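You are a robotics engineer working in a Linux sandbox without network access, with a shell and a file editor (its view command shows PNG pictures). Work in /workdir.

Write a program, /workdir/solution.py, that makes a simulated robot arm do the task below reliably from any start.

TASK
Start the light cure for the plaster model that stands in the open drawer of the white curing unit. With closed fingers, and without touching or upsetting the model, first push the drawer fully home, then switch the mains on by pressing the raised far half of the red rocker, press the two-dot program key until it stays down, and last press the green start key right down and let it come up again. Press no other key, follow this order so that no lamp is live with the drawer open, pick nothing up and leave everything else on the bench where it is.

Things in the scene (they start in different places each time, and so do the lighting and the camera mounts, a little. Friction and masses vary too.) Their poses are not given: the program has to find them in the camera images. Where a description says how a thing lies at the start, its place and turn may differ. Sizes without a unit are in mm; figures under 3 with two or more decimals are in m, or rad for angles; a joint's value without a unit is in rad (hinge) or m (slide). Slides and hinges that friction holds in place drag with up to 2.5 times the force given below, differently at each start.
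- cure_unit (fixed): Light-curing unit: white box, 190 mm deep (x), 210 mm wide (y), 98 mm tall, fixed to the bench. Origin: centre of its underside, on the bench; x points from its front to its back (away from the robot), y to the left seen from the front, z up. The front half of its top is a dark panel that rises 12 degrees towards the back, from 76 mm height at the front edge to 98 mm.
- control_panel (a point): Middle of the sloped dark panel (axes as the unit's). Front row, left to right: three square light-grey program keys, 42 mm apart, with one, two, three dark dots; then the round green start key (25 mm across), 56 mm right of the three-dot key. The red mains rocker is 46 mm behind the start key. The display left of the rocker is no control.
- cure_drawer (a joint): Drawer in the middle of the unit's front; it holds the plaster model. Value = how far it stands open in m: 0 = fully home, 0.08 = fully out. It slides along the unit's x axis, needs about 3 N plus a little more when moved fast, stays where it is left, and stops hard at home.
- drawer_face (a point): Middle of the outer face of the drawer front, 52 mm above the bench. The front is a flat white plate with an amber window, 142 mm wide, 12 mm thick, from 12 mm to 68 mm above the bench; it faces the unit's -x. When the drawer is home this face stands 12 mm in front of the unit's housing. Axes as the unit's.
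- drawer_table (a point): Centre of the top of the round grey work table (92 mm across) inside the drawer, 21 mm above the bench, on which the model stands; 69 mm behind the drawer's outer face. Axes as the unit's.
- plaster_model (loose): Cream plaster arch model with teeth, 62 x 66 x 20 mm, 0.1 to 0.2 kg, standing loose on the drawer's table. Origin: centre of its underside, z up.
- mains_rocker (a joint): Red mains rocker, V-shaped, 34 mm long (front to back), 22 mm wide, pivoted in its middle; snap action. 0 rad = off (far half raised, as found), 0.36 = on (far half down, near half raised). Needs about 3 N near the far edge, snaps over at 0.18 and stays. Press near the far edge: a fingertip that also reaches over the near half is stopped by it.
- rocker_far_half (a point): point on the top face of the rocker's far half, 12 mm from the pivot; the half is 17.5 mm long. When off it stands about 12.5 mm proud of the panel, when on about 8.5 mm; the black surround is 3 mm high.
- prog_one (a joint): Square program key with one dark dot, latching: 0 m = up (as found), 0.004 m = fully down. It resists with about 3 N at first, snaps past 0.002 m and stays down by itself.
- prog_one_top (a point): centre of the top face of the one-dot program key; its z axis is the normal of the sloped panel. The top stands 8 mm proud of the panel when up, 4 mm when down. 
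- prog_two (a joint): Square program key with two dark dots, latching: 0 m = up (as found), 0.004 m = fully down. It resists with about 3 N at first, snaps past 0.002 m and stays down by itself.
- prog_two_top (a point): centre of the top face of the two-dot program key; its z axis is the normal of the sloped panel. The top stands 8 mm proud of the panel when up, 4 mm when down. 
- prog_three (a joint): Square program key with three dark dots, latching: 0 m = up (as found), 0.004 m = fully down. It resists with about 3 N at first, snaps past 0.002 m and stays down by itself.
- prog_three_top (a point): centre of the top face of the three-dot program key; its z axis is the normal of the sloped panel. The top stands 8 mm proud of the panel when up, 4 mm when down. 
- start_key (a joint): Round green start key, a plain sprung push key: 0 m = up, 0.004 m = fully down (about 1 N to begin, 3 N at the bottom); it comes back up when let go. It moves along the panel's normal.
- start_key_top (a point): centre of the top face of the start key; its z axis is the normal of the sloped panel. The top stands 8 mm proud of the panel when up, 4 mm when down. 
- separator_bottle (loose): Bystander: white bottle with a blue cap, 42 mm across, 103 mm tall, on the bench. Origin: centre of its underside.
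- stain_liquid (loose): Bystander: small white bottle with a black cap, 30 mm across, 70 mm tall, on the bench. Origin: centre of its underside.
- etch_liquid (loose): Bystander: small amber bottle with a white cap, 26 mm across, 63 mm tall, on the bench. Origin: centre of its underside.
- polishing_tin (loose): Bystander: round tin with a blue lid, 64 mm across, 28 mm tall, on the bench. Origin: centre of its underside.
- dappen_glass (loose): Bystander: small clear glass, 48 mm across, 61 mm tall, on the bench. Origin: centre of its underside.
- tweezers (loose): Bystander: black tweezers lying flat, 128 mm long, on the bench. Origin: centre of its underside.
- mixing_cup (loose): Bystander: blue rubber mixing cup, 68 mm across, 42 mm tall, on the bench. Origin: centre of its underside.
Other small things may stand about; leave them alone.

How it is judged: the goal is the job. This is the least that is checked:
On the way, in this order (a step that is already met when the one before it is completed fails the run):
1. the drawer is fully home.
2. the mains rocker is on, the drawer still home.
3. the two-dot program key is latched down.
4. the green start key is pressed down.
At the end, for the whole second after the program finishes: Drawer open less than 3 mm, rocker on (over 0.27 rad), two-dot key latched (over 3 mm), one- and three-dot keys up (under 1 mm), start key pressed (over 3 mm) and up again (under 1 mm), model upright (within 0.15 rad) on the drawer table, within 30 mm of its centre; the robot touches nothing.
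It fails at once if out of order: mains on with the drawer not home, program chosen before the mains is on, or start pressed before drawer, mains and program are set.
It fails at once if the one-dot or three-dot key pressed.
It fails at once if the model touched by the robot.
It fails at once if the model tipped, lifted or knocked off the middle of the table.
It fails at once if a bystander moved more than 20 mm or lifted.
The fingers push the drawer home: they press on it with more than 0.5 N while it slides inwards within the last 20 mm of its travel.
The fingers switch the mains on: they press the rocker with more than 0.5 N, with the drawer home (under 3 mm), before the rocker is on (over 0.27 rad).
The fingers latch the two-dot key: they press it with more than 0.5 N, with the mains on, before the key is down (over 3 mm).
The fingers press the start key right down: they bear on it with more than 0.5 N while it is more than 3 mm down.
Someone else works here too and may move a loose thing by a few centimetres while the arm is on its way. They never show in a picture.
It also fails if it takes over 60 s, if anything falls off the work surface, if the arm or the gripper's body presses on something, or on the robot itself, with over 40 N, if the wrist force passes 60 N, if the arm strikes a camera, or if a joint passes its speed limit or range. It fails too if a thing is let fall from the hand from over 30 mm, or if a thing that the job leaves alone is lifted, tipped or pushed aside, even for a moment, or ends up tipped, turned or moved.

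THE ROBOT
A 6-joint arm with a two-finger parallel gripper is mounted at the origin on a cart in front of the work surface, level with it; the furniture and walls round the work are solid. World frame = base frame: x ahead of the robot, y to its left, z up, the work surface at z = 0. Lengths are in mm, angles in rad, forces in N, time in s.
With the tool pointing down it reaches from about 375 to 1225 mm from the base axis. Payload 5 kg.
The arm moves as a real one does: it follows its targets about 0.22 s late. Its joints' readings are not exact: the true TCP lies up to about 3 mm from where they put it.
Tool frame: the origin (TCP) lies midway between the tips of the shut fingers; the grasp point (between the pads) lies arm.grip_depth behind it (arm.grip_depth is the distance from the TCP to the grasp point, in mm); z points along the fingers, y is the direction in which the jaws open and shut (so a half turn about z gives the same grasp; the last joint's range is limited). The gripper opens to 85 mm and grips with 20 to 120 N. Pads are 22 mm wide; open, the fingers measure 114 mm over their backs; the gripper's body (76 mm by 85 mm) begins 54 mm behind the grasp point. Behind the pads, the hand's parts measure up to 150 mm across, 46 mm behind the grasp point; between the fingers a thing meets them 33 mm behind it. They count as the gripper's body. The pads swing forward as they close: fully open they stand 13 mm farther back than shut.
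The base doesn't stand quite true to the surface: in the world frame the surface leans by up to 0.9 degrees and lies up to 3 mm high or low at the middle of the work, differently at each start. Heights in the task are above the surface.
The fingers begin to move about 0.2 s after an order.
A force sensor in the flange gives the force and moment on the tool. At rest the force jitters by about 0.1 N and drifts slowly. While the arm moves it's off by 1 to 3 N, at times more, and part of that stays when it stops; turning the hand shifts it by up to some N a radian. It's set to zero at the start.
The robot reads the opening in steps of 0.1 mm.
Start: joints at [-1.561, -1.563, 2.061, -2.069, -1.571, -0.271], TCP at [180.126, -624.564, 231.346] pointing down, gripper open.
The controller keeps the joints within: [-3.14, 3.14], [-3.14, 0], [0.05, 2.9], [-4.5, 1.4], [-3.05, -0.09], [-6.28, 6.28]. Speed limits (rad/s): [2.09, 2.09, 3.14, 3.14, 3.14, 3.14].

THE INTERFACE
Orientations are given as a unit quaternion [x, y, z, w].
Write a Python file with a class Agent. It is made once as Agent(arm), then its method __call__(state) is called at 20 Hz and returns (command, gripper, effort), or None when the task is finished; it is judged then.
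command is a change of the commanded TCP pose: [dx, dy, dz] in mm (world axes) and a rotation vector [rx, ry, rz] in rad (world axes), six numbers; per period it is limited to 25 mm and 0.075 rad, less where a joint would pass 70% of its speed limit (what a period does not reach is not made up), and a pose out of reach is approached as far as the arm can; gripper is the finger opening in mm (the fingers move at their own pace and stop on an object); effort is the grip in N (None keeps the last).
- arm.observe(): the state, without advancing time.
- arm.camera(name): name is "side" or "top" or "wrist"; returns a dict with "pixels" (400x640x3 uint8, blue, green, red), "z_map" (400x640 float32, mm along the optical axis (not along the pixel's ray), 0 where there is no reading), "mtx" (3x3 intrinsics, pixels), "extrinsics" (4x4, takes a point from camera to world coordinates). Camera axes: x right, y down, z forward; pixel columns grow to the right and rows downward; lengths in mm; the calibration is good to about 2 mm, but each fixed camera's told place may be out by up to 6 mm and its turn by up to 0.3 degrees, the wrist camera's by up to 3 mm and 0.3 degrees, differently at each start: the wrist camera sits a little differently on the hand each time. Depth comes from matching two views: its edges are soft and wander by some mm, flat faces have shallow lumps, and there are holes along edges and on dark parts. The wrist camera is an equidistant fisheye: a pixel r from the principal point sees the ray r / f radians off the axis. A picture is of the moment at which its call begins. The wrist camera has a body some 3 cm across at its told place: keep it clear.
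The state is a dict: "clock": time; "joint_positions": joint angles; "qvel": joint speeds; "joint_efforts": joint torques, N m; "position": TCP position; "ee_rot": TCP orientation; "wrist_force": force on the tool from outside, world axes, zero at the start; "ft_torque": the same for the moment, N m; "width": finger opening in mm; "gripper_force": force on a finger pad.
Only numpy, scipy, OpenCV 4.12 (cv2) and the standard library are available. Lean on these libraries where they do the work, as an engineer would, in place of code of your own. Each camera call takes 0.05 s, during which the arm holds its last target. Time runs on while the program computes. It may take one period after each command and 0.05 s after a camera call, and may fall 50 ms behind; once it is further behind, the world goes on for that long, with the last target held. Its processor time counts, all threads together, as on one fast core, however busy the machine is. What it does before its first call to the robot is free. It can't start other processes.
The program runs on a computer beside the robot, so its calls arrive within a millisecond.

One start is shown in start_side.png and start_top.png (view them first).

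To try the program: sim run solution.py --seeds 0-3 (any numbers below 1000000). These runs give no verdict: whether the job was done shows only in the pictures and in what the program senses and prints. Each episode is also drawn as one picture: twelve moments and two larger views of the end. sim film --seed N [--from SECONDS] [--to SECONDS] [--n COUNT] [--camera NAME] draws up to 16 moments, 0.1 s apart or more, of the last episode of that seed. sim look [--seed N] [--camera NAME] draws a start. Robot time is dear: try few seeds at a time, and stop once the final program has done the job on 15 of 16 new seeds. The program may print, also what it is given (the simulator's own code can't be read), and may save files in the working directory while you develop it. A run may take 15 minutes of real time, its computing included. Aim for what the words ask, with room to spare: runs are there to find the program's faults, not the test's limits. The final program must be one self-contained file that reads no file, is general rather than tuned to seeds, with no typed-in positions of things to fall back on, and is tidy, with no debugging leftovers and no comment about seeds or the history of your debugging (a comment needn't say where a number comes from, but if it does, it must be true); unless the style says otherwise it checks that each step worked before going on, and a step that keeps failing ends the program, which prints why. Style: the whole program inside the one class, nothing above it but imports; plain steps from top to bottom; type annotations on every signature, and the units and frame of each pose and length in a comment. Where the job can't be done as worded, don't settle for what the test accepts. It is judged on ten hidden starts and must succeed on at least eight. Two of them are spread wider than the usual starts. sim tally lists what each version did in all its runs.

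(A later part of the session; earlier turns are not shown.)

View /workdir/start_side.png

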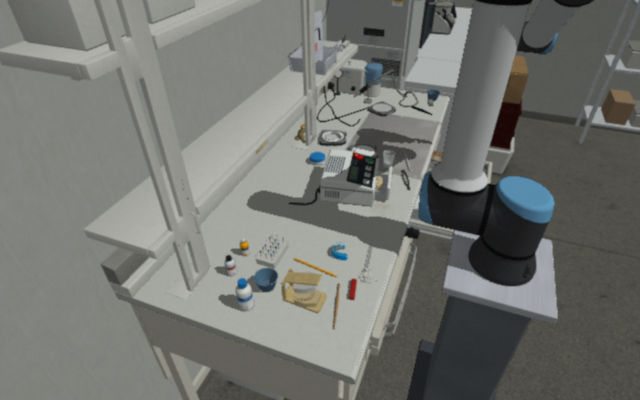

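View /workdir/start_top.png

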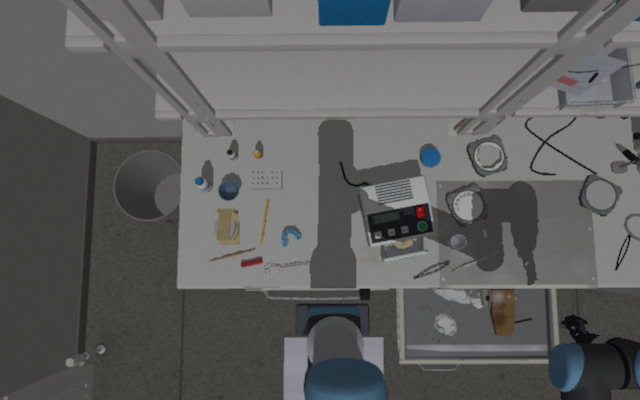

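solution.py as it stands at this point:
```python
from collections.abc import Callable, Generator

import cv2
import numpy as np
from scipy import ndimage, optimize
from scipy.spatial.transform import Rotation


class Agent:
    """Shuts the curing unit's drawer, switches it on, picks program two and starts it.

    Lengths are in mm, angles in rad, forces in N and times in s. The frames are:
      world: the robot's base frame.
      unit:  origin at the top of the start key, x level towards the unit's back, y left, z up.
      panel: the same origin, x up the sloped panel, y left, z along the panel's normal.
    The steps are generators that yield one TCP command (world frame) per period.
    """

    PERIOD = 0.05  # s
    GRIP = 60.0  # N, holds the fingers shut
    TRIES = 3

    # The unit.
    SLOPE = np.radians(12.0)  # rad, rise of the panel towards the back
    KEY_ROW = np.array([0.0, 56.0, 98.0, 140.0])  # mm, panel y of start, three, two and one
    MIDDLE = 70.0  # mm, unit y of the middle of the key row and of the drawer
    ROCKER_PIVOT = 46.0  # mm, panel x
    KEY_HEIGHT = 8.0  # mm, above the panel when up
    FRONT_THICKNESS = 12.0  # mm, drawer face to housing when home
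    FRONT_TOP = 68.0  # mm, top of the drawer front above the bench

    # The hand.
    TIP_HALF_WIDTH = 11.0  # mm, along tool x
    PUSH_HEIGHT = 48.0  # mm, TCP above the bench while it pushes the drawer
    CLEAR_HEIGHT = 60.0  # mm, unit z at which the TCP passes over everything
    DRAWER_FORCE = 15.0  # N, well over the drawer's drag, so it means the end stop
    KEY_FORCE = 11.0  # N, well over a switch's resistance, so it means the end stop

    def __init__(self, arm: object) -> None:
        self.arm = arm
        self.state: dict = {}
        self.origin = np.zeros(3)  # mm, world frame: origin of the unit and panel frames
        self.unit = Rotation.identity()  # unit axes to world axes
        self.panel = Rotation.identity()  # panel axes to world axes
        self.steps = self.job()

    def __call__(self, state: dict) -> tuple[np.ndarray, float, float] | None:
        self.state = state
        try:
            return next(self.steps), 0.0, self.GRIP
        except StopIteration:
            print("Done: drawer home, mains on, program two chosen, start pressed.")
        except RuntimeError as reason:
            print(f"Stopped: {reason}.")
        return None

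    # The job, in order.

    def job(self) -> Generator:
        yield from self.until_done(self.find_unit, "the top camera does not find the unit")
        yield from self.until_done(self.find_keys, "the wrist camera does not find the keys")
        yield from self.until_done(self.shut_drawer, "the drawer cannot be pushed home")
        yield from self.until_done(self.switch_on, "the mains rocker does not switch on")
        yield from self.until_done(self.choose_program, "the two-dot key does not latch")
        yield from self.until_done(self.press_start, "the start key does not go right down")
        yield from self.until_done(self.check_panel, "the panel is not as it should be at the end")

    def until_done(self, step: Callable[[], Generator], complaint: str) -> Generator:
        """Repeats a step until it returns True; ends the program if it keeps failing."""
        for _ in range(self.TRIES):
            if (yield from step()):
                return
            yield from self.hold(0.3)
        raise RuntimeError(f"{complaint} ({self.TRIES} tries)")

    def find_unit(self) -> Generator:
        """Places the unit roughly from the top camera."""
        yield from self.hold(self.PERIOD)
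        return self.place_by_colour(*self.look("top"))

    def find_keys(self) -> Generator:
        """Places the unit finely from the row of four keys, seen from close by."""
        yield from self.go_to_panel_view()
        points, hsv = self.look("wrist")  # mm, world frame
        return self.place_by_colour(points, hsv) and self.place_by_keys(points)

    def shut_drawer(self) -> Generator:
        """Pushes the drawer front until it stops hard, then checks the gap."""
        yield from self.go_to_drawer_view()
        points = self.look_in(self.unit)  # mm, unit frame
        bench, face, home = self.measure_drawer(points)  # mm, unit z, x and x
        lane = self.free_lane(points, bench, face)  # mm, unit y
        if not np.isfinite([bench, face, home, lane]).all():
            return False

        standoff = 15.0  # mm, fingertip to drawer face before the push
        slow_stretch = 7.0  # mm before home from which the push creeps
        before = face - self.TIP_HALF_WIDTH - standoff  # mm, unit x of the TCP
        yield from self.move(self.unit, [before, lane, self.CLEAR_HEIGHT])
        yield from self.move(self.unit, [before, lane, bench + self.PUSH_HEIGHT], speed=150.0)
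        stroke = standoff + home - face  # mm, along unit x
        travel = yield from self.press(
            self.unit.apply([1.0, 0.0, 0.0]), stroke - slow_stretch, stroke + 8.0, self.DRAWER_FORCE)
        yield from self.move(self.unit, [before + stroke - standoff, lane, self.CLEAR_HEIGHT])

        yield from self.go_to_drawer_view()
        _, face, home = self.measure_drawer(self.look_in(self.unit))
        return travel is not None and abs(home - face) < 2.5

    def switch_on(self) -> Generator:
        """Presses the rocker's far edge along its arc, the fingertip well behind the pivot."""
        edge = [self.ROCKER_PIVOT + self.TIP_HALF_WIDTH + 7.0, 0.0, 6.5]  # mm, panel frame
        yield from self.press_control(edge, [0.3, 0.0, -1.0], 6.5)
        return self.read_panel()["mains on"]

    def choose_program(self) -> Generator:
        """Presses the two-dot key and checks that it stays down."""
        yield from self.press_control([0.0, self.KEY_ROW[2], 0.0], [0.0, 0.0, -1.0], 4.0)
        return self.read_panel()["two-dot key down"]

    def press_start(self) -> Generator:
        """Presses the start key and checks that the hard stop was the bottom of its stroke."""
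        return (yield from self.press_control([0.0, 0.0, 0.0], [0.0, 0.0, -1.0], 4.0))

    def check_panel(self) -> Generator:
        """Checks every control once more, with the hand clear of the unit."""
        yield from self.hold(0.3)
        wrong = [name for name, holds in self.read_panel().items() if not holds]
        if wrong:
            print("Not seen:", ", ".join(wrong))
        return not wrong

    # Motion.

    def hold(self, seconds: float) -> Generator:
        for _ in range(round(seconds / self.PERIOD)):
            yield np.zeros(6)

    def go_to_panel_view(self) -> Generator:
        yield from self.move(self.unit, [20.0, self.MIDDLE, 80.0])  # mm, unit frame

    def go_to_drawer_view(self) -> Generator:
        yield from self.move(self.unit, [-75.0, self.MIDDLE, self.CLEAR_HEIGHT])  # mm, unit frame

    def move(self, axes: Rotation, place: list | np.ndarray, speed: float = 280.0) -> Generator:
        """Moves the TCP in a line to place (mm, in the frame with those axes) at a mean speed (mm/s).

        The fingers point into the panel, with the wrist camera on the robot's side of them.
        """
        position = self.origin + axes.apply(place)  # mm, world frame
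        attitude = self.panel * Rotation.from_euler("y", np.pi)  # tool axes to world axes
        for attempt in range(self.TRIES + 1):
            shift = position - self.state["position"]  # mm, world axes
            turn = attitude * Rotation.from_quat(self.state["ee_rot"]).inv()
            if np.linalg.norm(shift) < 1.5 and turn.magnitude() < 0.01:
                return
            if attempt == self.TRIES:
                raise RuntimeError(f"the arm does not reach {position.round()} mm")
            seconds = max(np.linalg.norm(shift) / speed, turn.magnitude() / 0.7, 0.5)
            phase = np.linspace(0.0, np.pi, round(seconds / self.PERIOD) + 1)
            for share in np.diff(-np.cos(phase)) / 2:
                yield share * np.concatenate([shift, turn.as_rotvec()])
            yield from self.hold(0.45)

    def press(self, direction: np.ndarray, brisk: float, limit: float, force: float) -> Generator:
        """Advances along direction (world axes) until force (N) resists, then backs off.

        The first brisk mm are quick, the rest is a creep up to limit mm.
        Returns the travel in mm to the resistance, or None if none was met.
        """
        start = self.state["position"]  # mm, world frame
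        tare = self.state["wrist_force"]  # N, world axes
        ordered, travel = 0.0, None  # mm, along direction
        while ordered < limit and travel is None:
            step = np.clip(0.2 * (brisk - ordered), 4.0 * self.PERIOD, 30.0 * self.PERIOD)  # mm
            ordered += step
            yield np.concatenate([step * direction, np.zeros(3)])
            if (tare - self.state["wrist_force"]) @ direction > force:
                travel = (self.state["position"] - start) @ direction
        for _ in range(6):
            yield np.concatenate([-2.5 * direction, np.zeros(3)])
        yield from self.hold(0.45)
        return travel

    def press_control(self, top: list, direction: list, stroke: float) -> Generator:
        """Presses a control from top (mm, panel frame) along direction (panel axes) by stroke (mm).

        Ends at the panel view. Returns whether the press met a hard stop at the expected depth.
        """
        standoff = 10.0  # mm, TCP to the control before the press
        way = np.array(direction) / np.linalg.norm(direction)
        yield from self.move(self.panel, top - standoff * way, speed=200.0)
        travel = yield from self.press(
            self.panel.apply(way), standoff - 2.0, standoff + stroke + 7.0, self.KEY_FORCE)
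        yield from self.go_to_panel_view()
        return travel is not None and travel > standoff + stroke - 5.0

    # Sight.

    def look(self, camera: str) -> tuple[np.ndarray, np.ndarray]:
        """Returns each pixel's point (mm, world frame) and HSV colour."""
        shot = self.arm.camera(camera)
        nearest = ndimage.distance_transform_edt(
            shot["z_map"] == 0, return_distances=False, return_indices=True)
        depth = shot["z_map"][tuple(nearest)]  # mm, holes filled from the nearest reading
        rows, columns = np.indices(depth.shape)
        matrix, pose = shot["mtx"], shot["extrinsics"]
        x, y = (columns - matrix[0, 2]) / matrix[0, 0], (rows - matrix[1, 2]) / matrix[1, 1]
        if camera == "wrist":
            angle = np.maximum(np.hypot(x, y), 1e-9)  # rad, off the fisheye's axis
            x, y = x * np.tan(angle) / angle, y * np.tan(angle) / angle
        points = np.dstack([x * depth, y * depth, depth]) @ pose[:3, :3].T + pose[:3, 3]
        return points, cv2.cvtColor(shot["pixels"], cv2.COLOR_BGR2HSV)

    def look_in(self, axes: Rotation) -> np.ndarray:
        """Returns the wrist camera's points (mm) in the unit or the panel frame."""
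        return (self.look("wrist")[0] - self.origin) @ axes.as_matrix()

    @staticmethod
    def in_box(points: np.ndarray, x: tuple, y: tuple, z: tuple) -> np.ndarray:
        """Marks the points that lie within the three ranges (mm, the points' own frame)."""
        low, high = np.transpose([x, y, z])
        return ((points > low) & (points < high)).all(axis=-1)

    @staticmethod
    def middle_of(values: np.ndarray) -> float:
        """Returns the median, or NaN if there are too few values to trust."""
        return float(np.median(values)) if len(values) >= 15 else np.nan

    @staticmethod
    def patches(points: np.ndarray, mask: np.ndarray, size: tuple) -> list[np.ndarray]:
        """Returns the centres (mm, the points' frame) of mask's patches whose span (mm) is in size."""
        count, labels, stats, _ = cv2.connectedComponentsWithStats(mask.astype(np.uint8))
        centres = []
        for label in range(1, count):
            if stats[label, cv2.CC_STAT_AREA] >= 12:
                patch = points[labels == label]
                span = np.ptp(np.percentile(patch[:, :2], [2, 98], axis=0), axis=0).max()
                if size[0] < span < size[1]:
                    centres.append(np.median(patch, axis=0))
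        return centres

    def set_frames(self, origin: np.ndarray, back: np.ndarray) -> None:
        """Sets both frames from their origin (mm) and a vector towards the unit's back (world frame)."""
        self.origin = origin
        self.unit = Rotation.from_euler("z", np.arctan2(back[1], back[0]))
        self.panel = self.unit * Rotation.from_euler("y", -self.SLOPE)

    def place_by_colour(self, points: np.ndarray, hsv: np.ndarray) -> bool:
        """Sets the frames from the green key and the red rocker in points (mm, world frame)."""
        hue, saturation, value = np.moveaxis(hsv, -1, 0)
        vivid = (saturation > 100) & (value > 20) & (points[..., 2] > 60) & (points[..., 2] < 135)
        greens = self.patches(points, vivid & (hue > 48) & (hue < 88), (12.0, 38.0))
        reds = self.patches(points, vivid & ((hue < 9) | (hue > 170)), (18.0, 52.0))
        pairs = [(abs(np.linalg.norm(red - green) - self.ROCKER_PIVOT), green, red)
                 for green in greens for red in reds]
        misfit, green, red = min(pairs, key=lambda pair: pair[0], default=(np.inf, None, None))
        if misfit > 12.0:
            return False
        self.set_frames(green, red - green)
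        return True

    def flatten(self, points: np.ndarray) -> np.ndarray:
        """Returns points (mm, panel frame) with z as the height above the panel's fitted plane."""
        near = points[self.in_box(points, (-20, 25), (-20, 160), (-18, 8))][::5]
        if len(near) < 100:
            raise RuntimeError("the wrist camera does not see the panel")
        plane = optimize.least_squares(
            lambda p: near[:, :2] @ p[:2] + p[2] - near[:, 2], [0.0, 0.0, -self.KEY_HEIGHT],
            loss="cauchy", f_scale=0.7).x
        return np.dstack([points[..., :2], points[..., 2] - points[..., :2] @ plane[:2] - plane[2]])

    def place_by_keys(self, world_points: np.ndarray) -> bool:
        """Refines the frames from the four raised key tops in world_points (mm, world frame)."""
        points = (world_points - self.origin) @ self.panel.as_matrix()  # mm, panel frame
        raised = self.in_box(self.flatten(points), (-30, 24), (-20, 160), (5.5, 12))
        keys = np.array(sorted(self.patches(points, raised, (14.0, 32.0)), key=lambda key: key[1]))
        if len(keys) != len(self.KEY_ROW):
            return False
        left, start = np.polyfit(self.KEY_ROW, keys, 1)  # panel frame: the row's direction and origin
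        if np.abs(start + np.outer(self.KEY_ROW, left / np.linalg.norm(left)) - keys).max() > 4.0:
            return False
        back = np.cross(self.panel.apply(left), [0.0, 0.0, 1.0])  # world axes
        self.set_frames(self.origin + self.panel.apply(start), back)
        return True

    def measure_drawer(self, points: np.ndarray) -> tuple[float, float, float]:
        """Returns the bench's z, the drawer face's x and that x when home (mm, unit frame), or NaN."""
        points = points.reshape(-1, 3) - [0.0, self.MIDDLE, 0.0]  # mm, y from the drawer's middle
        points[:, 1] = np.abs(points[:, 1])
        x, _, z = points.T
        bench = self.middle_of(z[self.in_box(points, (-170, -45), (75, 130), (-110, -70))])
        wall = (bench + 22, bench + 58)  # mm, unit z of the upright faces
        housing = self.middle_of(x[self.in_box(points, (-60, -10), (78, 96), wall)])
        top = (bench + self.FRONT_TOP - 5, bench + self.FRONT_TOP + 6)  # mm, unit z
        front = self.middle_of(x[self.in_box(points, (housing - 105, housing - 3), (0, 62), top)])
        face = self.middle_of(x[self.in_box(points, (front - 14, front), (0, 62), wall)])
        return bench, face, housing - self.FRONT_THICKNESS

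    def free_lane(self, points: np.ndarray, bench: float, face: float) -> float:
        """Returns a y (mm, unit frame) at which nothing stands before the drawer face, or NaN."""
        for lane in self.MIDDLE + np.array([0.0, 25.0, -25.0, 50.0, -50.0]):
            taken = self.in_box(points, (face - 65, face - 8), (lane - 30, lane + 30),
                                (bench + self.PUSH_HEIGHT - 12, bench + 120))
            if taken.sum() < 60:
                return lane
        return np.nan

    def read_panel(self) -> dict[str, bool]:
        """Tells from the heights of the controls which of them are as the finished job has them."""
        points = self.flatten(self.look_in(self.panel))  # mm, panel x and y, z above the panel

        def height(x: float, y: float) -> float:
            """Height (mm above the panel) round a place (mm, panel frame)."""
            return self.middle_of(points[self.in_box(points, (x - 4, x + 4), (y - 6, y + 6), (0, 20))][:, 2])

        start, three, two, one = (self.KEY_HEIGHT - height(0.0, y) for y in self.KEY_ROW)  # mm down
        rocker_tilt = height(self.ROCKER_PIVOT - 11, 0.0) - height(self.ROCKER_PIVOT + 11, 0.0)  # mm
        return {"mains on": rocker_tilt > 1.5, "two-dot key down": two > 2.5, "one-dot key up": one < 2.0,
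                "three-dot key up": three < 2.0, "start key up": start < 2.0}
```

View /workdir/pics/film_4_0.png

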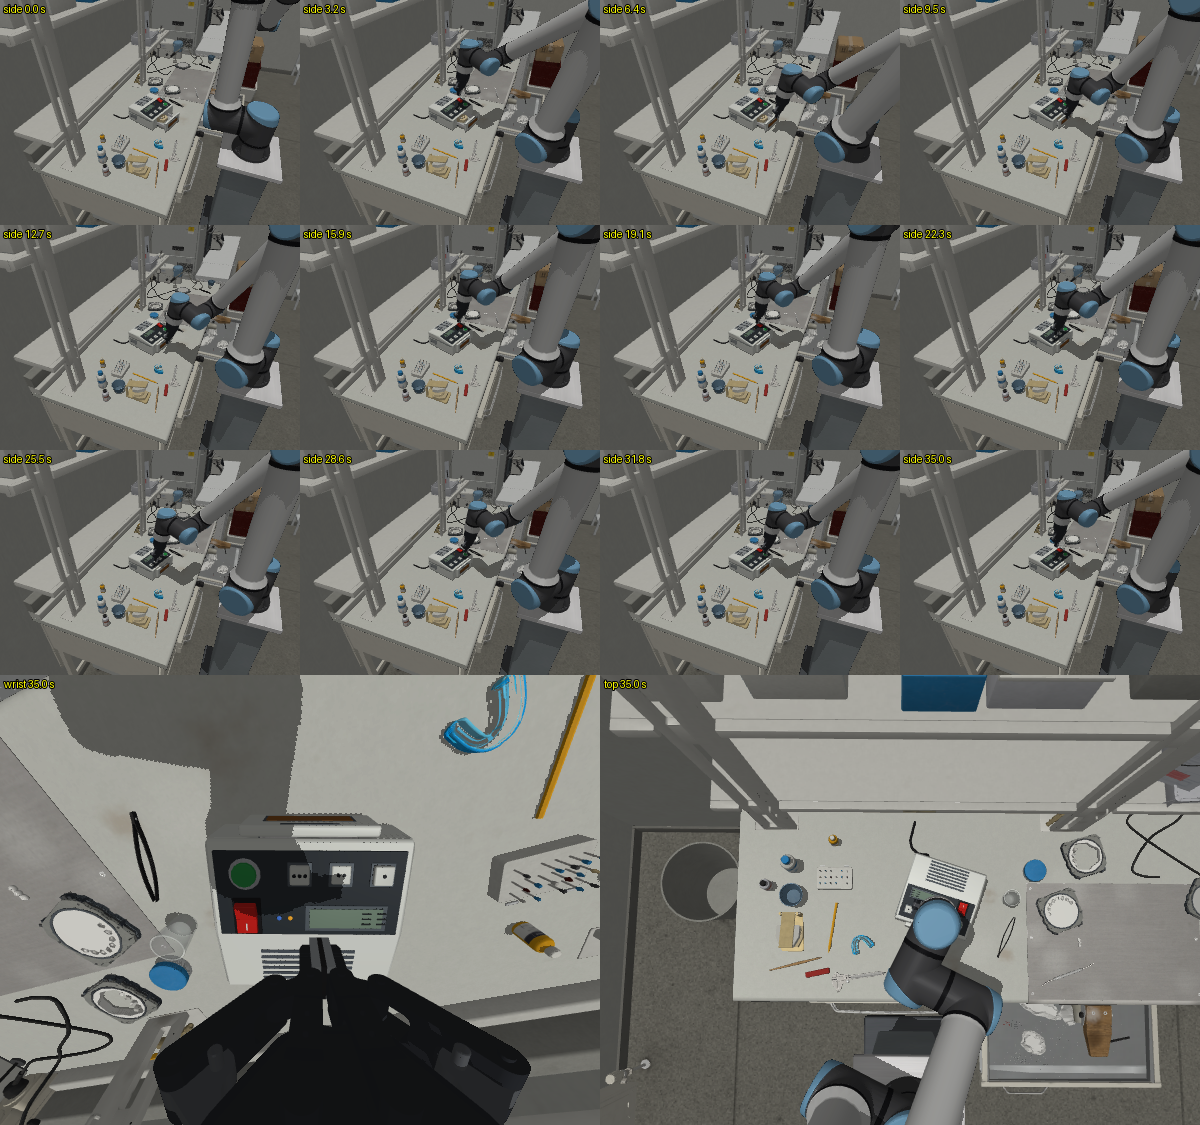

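```bash
cd /workdir; cat > solution.py <<'E'
from collections.abc import Callable, Generator
from typing import Any

import cv2
import numpy as np
from numpy.typing import ArrayLike
from scipy import ndimage, optimize
from scipy.spatial.transform import Rotation


class Agent:
    """Shuts the curing unit's drawer, switches the unit on, picks program two and starts it.

    Lengths are in mm, angles in rad, forces in N and times in s. The frames are:
      world: the robot's base frame.
      unit:  origin on top of the start key, x level towards the unit's back, y left, z up.
      panel: the same origin, x up the sloped panel, y left, z along the panel's normal.
    Whatever takes time is a generator that yields one TCP command (world axes) per period.
    """

    Motion = Generator[np.ndarray, None, None]
    Step = Generator[np.ndarray, None, bool]  # returns whether it worked
    Press = Generator[np.ndarray, None, float]  # returns a length, NaN if it met no stop
    Range = tuple[float, float]

    PERIOD = 0.05  # s
    SETTLE = 0.6  # s, for the arm to catch up with its target
    TRIES = 3

    # The unit.
    SLOPE = np.radians(12.0)  # rad, rise of the panel towards the back
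    KEY_ROW = np.array([0.0, 56.0, 98.0, 140.0])  # mm, panel y of start, three, two and one
    KEY_HEIGHT = 8.0  # mm, above the panel when up
    KEY_STROKE = 4.0  # mm
    ROCKER_PIVOT = 46.0  # mm, panel x
    ROCKER_STROKE = 6.5  # mm, of the far edge, which ends about level with the key tops
    MIDDLE = 70.0  # mm, unit y of the middle of the key row and of the drawer
    FRONT_THICKNESS = 12.0  # mm, from the drawer's face to the housing when home
    FRONT_TOP = 68.0  # mm, top of the drawer front above the bench

    # The hand.
    GRIP = 60.0  # N, holds the fingers shut
    TIP_HALF_WIDTH = 11.0  # mm, along tool x
    PUSH_HEIGHT = 48.0  # mm, TCP above the bench while it pushes the drawer
    CLEAR_HEIGHT = 60.0  # mm, unit z at which the TCP passes over everything
    DRAWER_FORCE = 14.0  # N, well over the drawer's drag, so it marks the end stop
    KEY_FORCE = 9.0  # N, well over a switch's resistance, so it marks the end stop

    def __init__(self, arm: Any) -> None:
        self.arm = arm
        self.state: dict[str, Any] = {}
        self.origin = np.zeros(3)  # mm, world frame: origin of the unit and panel frames
        self.unit = Rotation.identity()  # unit axes to world axes
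        self.panel = Rotation.identity()  # panel axes to world axes
        self.key_bottom = np.nan  # mm, panel z of the TCP on a key that is right down
        self.commands = self.job()

    def __call__(self, state: dict[str, Any]) -> tuple[np.ndarray, float, float] | None:
        self.state = state
        try:
            return next(self.commands), 0.0, self.GRIP
        except StopIteration:
            print("Done: drawer home, mains on, program two chosen, start pressed.")
        except RuntimeError as reason:
            print(f"Stopped: {reason}.")
        return None

    # The job, in order.

    def job(self) -> Motion:
        yield from self.until_done(self.find_unit, "the top camera does not find the unit")
        yield from self.until_done(self.find_keys, "the wrist camera does not find the keys")
        yield from self.until_done(self.shut_drawer, "the drawer does not go home")
        yield from self.until_done(self.switch_on, "the mains rocker does not switch on")
        yield from self.until_done(self.choose_program, "the two-dot key does not latch")
        yield from self.until_done(self.press_start, "the start key does not go right down")
        yield from self.until_done(self.check_panel, "the controls are not all as they should be")

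    def until_done(self, step: Callable[[], Step], complaint: str) -> Motion:
        """Repeats a step until it works; ends the program if it keeps failing."""
        for _ in range(self.TRIES):
            if (yield from step()):
                return
            yield from self.hold(0.3)
        raise RuntimeError(f"{complaint} ({self.TRIES} tries)")

    def find_unit(self) -> Step:
        """Places the unit roughly from the top camera."""
        yield from self.hold(self.PERIOD)
        return self.place_by_colour(*self.look("top"))

    def find_keys(self) -> Step:
        """Places the unit finely from the row of four keys, seen from close by."""
        yield from self.go_to_panel_view()
        points, hsv = self.look("wrist")  # mm, world frame
        return self.place_by_colour(points, hsv) and self.place_by_keys(points)

    def shut_drawer(self) -> Step:
        """Pushes the drawer front until it stops hard, then checks that no gap is left."""
        yield from self.go_to_drawer_view()
        points = self.look_in(self.unit)  # mm, unit frame
        bench, face, home = self.measure_drawer(points)  # mm, unit z, x and x
        lane = self.free_lane(points, bench, face)  # mm, unit y
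        if not np.isfinite([bench, face, home, lane]).all():
            print("The drawer front is hidden, or something stands before it.")
            return False

        standoff = 15.0  # mm, from the fingertip to the drawer's face before the push
        before = face - self.TIP_HALF_WIDTH - standoff  # mm, unit x of the TCP
        stroke = standoff + home - face  # mm, along unit x
        yield from self.move(self.unit, [before, lane, self.CLEAR_HEIGHT])
        yield from self.move(self.unit, [before, lane, bench + self.PUSH_HEIGHT], speed=150.0)
        stop = yield from self.press(self.unit.apply([1.0, 0.0, 0.0]), stroke, self.DRAWER_FORCE)
        x, y, _ = self.unit.inv().apply(self.state["position"] - self.origin)  # mm, unit frame
        yield from self.move(self.unit, [x, y, self.CLEAR_HEIGHT])

        yield from self.go_to_drawer_view()
        _, face, home = self.measure_drawer(self.look_in(self.unit))  # mm, unit x
        return bool(np.isfinite(stop) and abs(home - face) < 2.5)

    def switch_on(self) -> Step:
        """Presses the rocker's far edge along its arc, with all of the fingertip behind the pivot."""
        behind = self.ROCKER_PIVOT + 7.0 + self.TIP_HALF_WIDTH  # mm, panel x of the TCP
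        yield from self.press_control(
            [behind, 0.0, self.ROCKER_STROKE], [0.3, 0.0, -1.0], self.ROCKER_STROKE)
        return self.read_panel()["mains on"]

    def choose_program(self) -> Step:
        """Presses the two-dot key and checks that it stays down."""
        top = [0.0, self.KEY_ROW[2], 0.0]  # mm, panel frame
        self.key_bottom = yield from self.press_control(top, [0.0, 0.0, -1.0], self.KEY_STROKE)
        return bool(np.isfinite(self.key_bottom)) and self.read_panel()["two-dot key down"]

    def press_start(self) -> Step:
        """Presses the start key and checks that it stops as deep as the latched key did."""
        top = [0.0, self.KEY_ROW[0], 0.0]  # mm, panel frame
        bottom = yield from self.press_control(top, [0.0, 0.0, -1.0], self.KEY_STROKE)  # mm, panel z
        return bool(abs(bottom - self.key_bottom) < self.KEY_STROKE / 2)

    def check_panel(self) -> Step:
        """Checks every control once more, with the hand clear of the unit."""
        yield from self.go_to_panel_view()
        wrong = [name for name, holds in self.read_panel().items() if not holds]
        if wrong:
            print(f"Not seen: {', '.join(wrong)}.")
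        return not wrong

    # Moving and pressing.

    def hold(self, seconds: float) -> Motion:
        for _ in range(round(seconds / self.PERIOD)):
            yield np.zeros(6)

    def go_to_panel_view(self) -> Motion:
        yield from self.move(self.unit, [20.0, self.MIDDLE, 80.0])  # mm, unit frame

    def go_to_drawer_view(self) -> Motion:
        yield from self.move(self.unit, [-75.0, self.MIDDLE, self.CLEAR_HEIGHT])  # mm, unit frame

    def move(self, axes: Rotation, place: ArrayLike, speed: float = 280.0) -> Motion:
        """Moves the TCP in a line, at a mean speed (mm/s), to place (mm, unit or panel frame).

        The fingers point square into the panel, with the wrist camera on the robot's side.
        """
        position = self.origin + axes.apply(place)  # mm, world frame
        attitude = self.panel * Rotation.from_euler("y", np.pi)  # tool axes to world axes
        for attempt in range(self.TRIES + 1):
            shift = position - self.state["position"]  # mm, world axes
            turn = attitude * Rotation.from_quat(self.state["ee_rot"]).inv()  # world axes
            if np.linalg.norm(shift) < 1.5 and turn.magnitude() < 0.01:
                return
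            if attempt == self.TRIES:
                raise RuntimeError(f"the arm does not reach {position.round()} mm")
            seconds = max(np.linalg.norm(shift) / speed, turn.magnitude() / 0.7, 0.5)
            phase = np.linspace(0.0, np.pi, round(seconds / self.PERIOD) + 1)
            for share in np.diff(-np.cos(phase)) / 2:
                yield share * np.concatenate([shift, turn.as_rotvec()])
            yield from self.hold(self.SETTLE)

    def press(self, direction: np.ndarray, expected: float, force: float) -> Press:
        """Advances along direction (world axes) until force (N) resists, then backs off 15 mm.

        The stop is expected after a travel of expected (mm); within 7 mm of that the hand creeps.
        Returns the travel (mm) to the stop, or NaN if there was none.
        """
        doubt = 7.0  # mm
        creep, brisk = 3.5 * self.PERIOD, 30.0 * self.PERIOD  # mm per period
        start = self.state["position"]  # mm, world frame
        tare = self.state["wrist_force"]  # N, world axes
        ordered, travel = 0.0, np.nan  # mm, along direction
        while ordered < expected + doubt + 2.0 and np.isnan(travel):
            step = np.clip(0.2 * (expected - doubt - ordered), creep, brisk)  # mm
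            ordered += step
            yield np.concatenate([step * direction, np.zeros(3)])
            if (tare - self.state["wrist_force"]) @ direction > force:
                travel = (self.state["position"] - start) @ direction
        for _ in range(6):
            yield np.concatenate([-2.5 * direction, np.zeros(3)])
        yield from self.hold(self.SETTLE)
        return travel

    def press_control(self, top: ArrayLike, direction: ArrayLike, stroke: float) -> Press:
        """Presses a control at top (mm, panel frame) along direction (panel axes) by stroke (mm).

        Ends at the panel view. Returns the TCP's panel z (mm) at the stop, or NaN.
        """
        standoff = 11.0  # mm, from the TCP to the control before the press
        way = np.asarray(direction) / np.linalg.norm(direction)  # panel axes
        yield from self.move(self.panel, top - standoff * way, speed=200.0)
        start = self.panel.inv().apply(self.state["position"] - self.origin)  # mm, panel frame
        travel = yield from self.press(self.panel.apply(way), standoff + stroke, self.KEY_FORCE)
        yield from self.go_to_panel_view()
        return start[2] + travel * way[2]

    # Seeing.

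    def look(self, camera: str) -> tuple[np.ndarray, np.ndarray]:
        """Returns each pixel's point (mm, world frame) and its HSV colour."""
        shot = self.arm.camera(camera)
        nearest = ndimage.distance_transform_edt(
            shot["z_map"] == 0, return_distances=False, return_indices=True)
        depth = shot["z_map"][tuple(nearest)]  # mm, holes filled from the nearest reading
        rows, columns = np.indices(depth.shape)
        matrix, pose = shot["mtx"], shot["extrinsics"]  # pose: mm, camera frame to world frame
        x, y = (columns - matrix[0, 2]) / matrix[0, 0], (rows - matrix[1, 2]) / matrix[1, 1]
        if camera == "wrist":
            angle = np.maximum(np.hypot(x, y), 1e-9)  # rad, off the fisheye's axis
            x, y = x * np.tan(angle) / angle, y * np.tan(angle) / angle
        points = np.dstack([x * depth, y * depth, depth]) @ pose[:3, :3].T + pose[:3, 3]
        return points, cv2.cvtColor(shot["pixels"], cv2.COLOR_BGR2HSV)

    def look_in(self, axes: Rotation) -> np.ndarray:
        """Returns the wrist camera's points (mm) in the unit or the panel frame."""
        return (self.look("wrist")[0] - self.origin) @ axes.as_matrix()

    @staticmethod
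    def in_box(points: np.ndarray, x: Range, y: Range, z: Range) -> np.ndarray:
        """Marks the points that lie within the three ranges (mm, the points' frame)."""
        low, high = np.transpose([x, y, z])
        return ((points > low) & (points < high)).all(axis=-1)

    @staticmethod
    def middle_of(values: np.ndarray) -> float:
        """Returns the median, or NaN if there are too few values to trust."""
        return float(np.median(values)) if len(values) >= 15 else np.nan

    @staticmethod
    def patches(points: np.ndarray, mask: np.ndarray, size: Range) -> list[np.ndarray]:
        """Returns the centres (mm, the points' frame) of the mask's patches of that size (mm)."""
        count, labels, stats, _ = cv2.connectedComponentsWithStats(mask.astype(np.uint8))
        centres = []
        for label in range(1, count):
            if stats[label, cv2.CC_STAT_AREA] >= 12:
                patch = points[labels == label]
                span = np.ptp(np.percentile(patch[:, :2], [2, 98], axis=0), axis=0).max()  # mm
                if size[0] < span < size[1]:
                    centres.append(np.median(patch, axis=0))
        return centres

    def set_frames(self, origin: np.ndarray, back: np.ndarray) -> None:
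        """Sets both frames from their origin (mm) and a vector to the unit's back (world frame)."""
        self.origin = origin
        self.unit = Rotation.from_euler("z", np.arctan2(back[1], back[0]))
        self.panel = self.unit * Rotation.from_euler("y", -self.SLOPE)

    def place_by_colour(self, points: np.ndarray, hsv: np.ndarray) -> bool:
        """Sets the frames from the green key and the red rocker in points (mm, world frame)."""
        hue, saturation, value = np.moveaxis(hsv, -1, 0)
        at_panel_height = (points[..., 2] > 60) & (points[..., 2] < 135)  # mm, world z
        vivid = at_panel_height & (saturation > 100) & (value > 20)
        greens = self.patches(points, vivid & (hue > 48) & (hue < 88), (12.0, 38.0))
        reds = self.patches(points, vivid & ((hue < 9) | (hue > 170)), (18.0, 52.0))
        pairs = [(abs(np.linalg.norm(red - green) - self.ROCKER_PIVOT), green, red)
                 for green in greens for red in reds]
        misfit, green, red = min(pairs, key=lambda pair: pair[0], default=(np.inf, None, None))
        if misfit > 12.0:  # mm
            return False
        self.set_frames(green, red - green)
        return True

    def flatten(self, points: np.ndarray) -> np.ndarray:
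        """Returns points (mm, panel frame) with z as the height above the panel's fitted plane."""
        near = points[self.in_box(points, (-20, 25), (-20, 160), (-18, 8))][::5]
        if len(near) < 100:
            raise RuntimeError("the wrist camera does not see the panel")
        plane = optimize.least_squares(
            lambda p: near[:, :2] @ p[:2] + p[2] - near[:, 2], [0.0, 0.0, -self.KEY_HEIGHT],
            loss="cauchy", f_scale=0.7).x
        return np.dstack([points[..., :2], points[..., 2] - points[..., :2] @ plane[:2] - plane[2]])

    def place_by_keys(self, world_points: np.ndarray) -> bool:
        """Refines the frames from the four raised key tops in world_points (mm, world frame)."""
        points = (world_points - self.origin) @ self.panel.as_matrix()  # mm, panel frame
        raised = self.in_box(self.flatten(points), (-30, 24), (-20, 160), (4.5, 12))
        keys = np.array(sorted(self.patches(points, raised, (14.0, 32.0)), key=lambda key: key[1]))
        if len(keys) != len(self.KEY_ROW):
            return False
        left, start = np.polyfit(self.KEY_ROW, keys, 1)  # the row's direction and origin, panel frame
        misfit = start + np.outer(self.KEY_ROW, left / np.linalg.norm(left)) - keys  # mm
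        if np.abs(misfit).max() > 5.0:
            return False
        back = np.cross(self.panel.apply(left), [0.0, 0.0, 1.0])  # world axes
        self.set_frames(self.origin + self.panel.apply(start), back)
        return True

    def measure_drawer(self, points: np.ndarray) -> tuple[float, float, float]:
        """Returns the bench's z, the drawer face's x and that x when home, each NaN if not seen.

        Both the points and the results are in mm, unit frame.
        """
        x, y, z = points.reshape(-1, 3).T
        folded = np.column_stack([x, np.abs(y - self.MIDDLE), z])  # y: distance from the middle
        bench = self.middle_of(z[self.in_box(folded, (-170, -45), (75, 130), (-110, -70))])
        wall = (bench + 22, bench + 58)  # unit z of the upright faces
        top = (bench + self.FRONT_TOP - 5, bench + self.FRONT_TOP + 6)  # unit z of the front's top
        housing = self.middle_of(x[self.in_box(folded, (-60, -10), (78, 96), wall)])
        front = self.middle_of(x[self.in_box(folded, (housing - 105, housing - 3), (0, 62), top)])
        face = self.middle_of(x[self.in_box(folded, (front - 14, front), (0, 62), wall)])
        return bench, face, housing - self.FRONT_THICKNESS

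    def free_lane(self, points: np.ndarray, bench: float, face: float) -> float:
        """Returns a y at which nothing tall stands before the drawer's face, or NaN (mm, unit frame)."""
        for lane in self.MIDDLE + np.array([0.0, 25.0, -25.0, 50.0, -50.0]):
            taken = self.in_box(points, (face - 65, face - 8), (lane - 30, lane + 30),
                                (bench + self.PUSH_HEIGHT - 12, bench + 120))
            if taken.sum() < 60:
                return lane
        return np.nan

    def read_panel(self) -> dict[str, bool]:
        """Tells from the controls' heights which of them are as the finished job leaves them."""
        points = self.flatten(self.look_in(self.panel))  # mm, panel x and y, z above the panel

        def height(x: float, y: float) -> float:
            """Returns the height (mm above the panel) round a place (mm, panel frame)."""
            spot = self.in_box(points, (x - 4, x + 4), (y - 6, y + 6), (-2, 20))
            return self.middle_of(points[spot][:, 2])

        tops = np.array([height(0.0, y) for y in self.KEY_ROW])  # mm, above the panel
        start, three, two, one = np.median(tops) - tops  # mm, below the level of the keys that are up
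        near, far = height(self.ROCKER_PIVOT - 11, 0.0), height(self.ROCKER_PIVOT + 11, 0.0)  # mm
        return {"mains on": near - far > 2.0,
                "two-dot key down": two > 3.0,
                "one-dot key up": one < 1.0,
                "three-dot key up": three < 1.0,
                "start key up": start < 1.5}
E
cat >> wrap.txt <<'E'
    def press_control(s,*a):
        r=yield from super().press_control(*a); print('  bottom %.2f'%r); return r
E
rm d/*; cat solution.py wrap.txt > dev.py; sim run dev.py --seeds 1-6
```

```text
seed 1: ran (37.26 s, 0.36 s of it while the program computed)
  peaks (forces smoothed over 0.04 s; joint_speed as a share of its limit): {'wrist_N': 17.34, 'joint_speed': 0.57}
  printed:
      drawer [-88.9 -98.4 -43.3] open 55.1
      t 13.6 press [70.1 14. ] -> 71.55 peak 17.4
      drawer [-89.  -43.7 -43.3] open 0.4
      t 21.7 press [17.5  9. ] -> 19.36 peak 15.5
      bottom -1.37
      heights [ 6.4  6.4  6.4  6.4 11.5  7.1]
      t 28.2 press [15.  9.] -> 16.6 peak 15.1
      bottom -5.26
      heights [ 6.4  6.5  2.2  6.3 11.4  7.1]
      t 34.7 press [15.  9.] -> 16.27 peak 14.3
      bottom -4.88
      heights [ 6.4  6.3  2.2  6.2 11.4  7.1]
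    Done: drawer home, mains on, program two chosen, start pressed.
    d/584_-141.pkl yaw -0.04 q3max 2.66
seed 2: ran (35.91 s, 0.51 s of it while the program computed)
  peaks (forces smoothed over 0.04 s; joint_speed as a share of its limit): {'wrist_N': 25.22, 'joint_speed': 0.59}
  printed:
      drawer [-89.2 -98.5 -43.1] open 55.4
      t 13.4 press [70.4 14. ] -> 70.8 peak 19.0
      drawer [-89.4 -43.6 -43.4] open 0.3
      t 21.0 press [17.5  9. ] -> 17.6 peak 17.9
      bottom 0.31
      heights [ 6.2  6.5  6.4  6.4 11.3  6.8]
      t 27.1 press [15.  9.] -> 14.51 peak 14.4
      bottom -3.14
      heights [ 6.3  6.4  2.3  6.3 11.3  6.9]
      t 33.3 press [15.  9.] -> 15.35 peak 18.9
      bottom -3.98
      heights [ 6.2  6.5  2.3  6.3 11.3  6.9]
    Done: drawer home, mains on, program two chosen, start pressed.
    d/524_-51.pkl yaw -0.26 q3max 2.73
seed 3: ran (36.53 s, 0.38 s of it while the program computed)
  peaks (forces smoothed over 0.04 s; joint_speed as a share of its limit): {'wrist_N': 22.81, 'joint_speed': 0.49}
  printed:
      drawer [-92.3 -88.2 -42. ] open 46.2
      t 13.0 press [61.2 14. ] -> 63.15 peak 18.7
      drawer [-92.3 -42.6 -42.3] open 0.3
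      t 20.8 press [17.5  9. ] -> 18.15 peak 15.6
      bottom -0.23
      heights [ 6.3  6.4  6.6  6.4 11.4  7.3]
      t 27.4 press [15.  9.] -> 16.77 peak 18.4
      bottom -5.43
      heights [ 6.4  6.1  2.4  6.2 11.3  7. ]
      t 34.1 press [15.  9.] -> 16.8 peak 14.0
      bottom -5.41
      heights [ 6.2  6.4  2.5  6.3 11.4  7.2]
    Done: drawer home, mains on, program two chosen, start pressed.
    d/481_-247.pkl yaw 0.15 q3max 2.74
seed 4: ran (36.62 s, 0.17 s of it while the program computed)
  peaks (forces smoothed over 0.04 s; joint_speed as a share of its limit): {'wrist_N': 23.14, 'joint_speed': 0.58}
  printed:
      drawer [-89.4 -98.9 -43.6] open 55.3
      t 14.3 press [70.3 14. ] -> 73.67 peak 19.9
      drawer [-89.4 -43.9 -43.8] open 0.1
      t 21.8 press [17.5  9. ] -> 17.29 peak 15.6
      bottom 0.62
      heights [ 6.4  6.4  6.4  6.4 11.4  6.8]
      t 28.1 press [15.  9.] -> 15.54 peak 18.8
      bottom -4.17
      heights [ 6.4  6.4  2.3  6.4 11.3  6.7]
      t 34.1 press [15.  9.] -> 14.72 peak 18.3
      bottom -3.31
      heights [ 6.3  6.4  2.3  6.4 11.2  6.9]
    Done: drawer home, mains on, program two chosen, start pressed.
    d/507_-59.pkl yaw -0.26 q3max 2.76
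seed 5: ran (34.72 s, 0.27 s of it while the program computed)
  peaks (forces smoothed over 0.04 s; joint_speed as a share of its limit): {'wrist_N': 23.27, 'joint_speed': 0.6}
  printed:
      drawer [-89.2 -84.9 -42.8] open 42.0
      t 13.8 press [57. 14.] -> 60.83 peak 19.2
      drawer [-89.4 -43.3 -42.8] open 0.5
      t 20.9 press [17.5  9. ] -> 16.04 peak 15.3
      bottom 1.79
      heights [ 6.5  6.3  6.4  6.5 11.3  6.8]
      t 26.5 press [15.  9.] -> 12.87 peak 17.0
      bottom -1.49
      heights [ 6.6  6.3  2.1  6.3 11.2  7.1]
      t 32.2 press [15.  9.] -> 13.78 peak 14.3
      bottom -2.46
      heights [ 6.5  6.   2.2  6.2 11.1  6.8]
    Done: drawer home, mains on, program two chosen, start pressed.
    d/619_-77.pkl yaw -0.14 q3max 2.58
seed 6: ran (38.0 s, 0.1 s of it while the program computed)
  peaks (forces smoothed over 0.04 s; joint_speed as a share of its limit): {'wrist_N': 17.56, 'joint_speed': 0.54}
  printed:
      drawer [-89.1 -92.7 -43.4] open 49.3
      t 13.3 press [64.3 14. ] -> 67.04 peak 16.9
      drawer [-89.2 -43.7 -43.4] open 0.3
      t 21.8 press [17.5  9. ] -> 20.7 peak 16.5
      bottom -2.68
      heights [ 6.4  6.4  6.6  6.5 11.4  6.7]
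      t 28.6 press [15.  9.] -> 17.36 peak 14.4
      bottom -5.99
      heights [ 6.3  6.3  2.4  6.5 11.3  6.8]
      t 35.5 press [15.  9.] -> 17.77 peak 17.4
      bottom -6.40
      heights [ 6.4  6.3  2.3  6.2 11.4  7.1]
    Done: drawer home, mains on, program two chosen, start pressed.
    d/604_-105.pkl yaw 0.26 q3max 2.63
seed 1 drawn, picture: /workdir/pics/film_10_1.png
seed 2 drawn, picture: /workdir/pics/film_10_2.png
seed 3 drawn, picture: /workdir/pics/film_10_3.png
seed 4 drawn, picture: /workdir/pics/film_10_4.png
seed 5 drawn, picture: /workdir/pics/film_10_5.png
seed 6 drawn, picture: /workdir/pics/film_10_6.png
6 run
```

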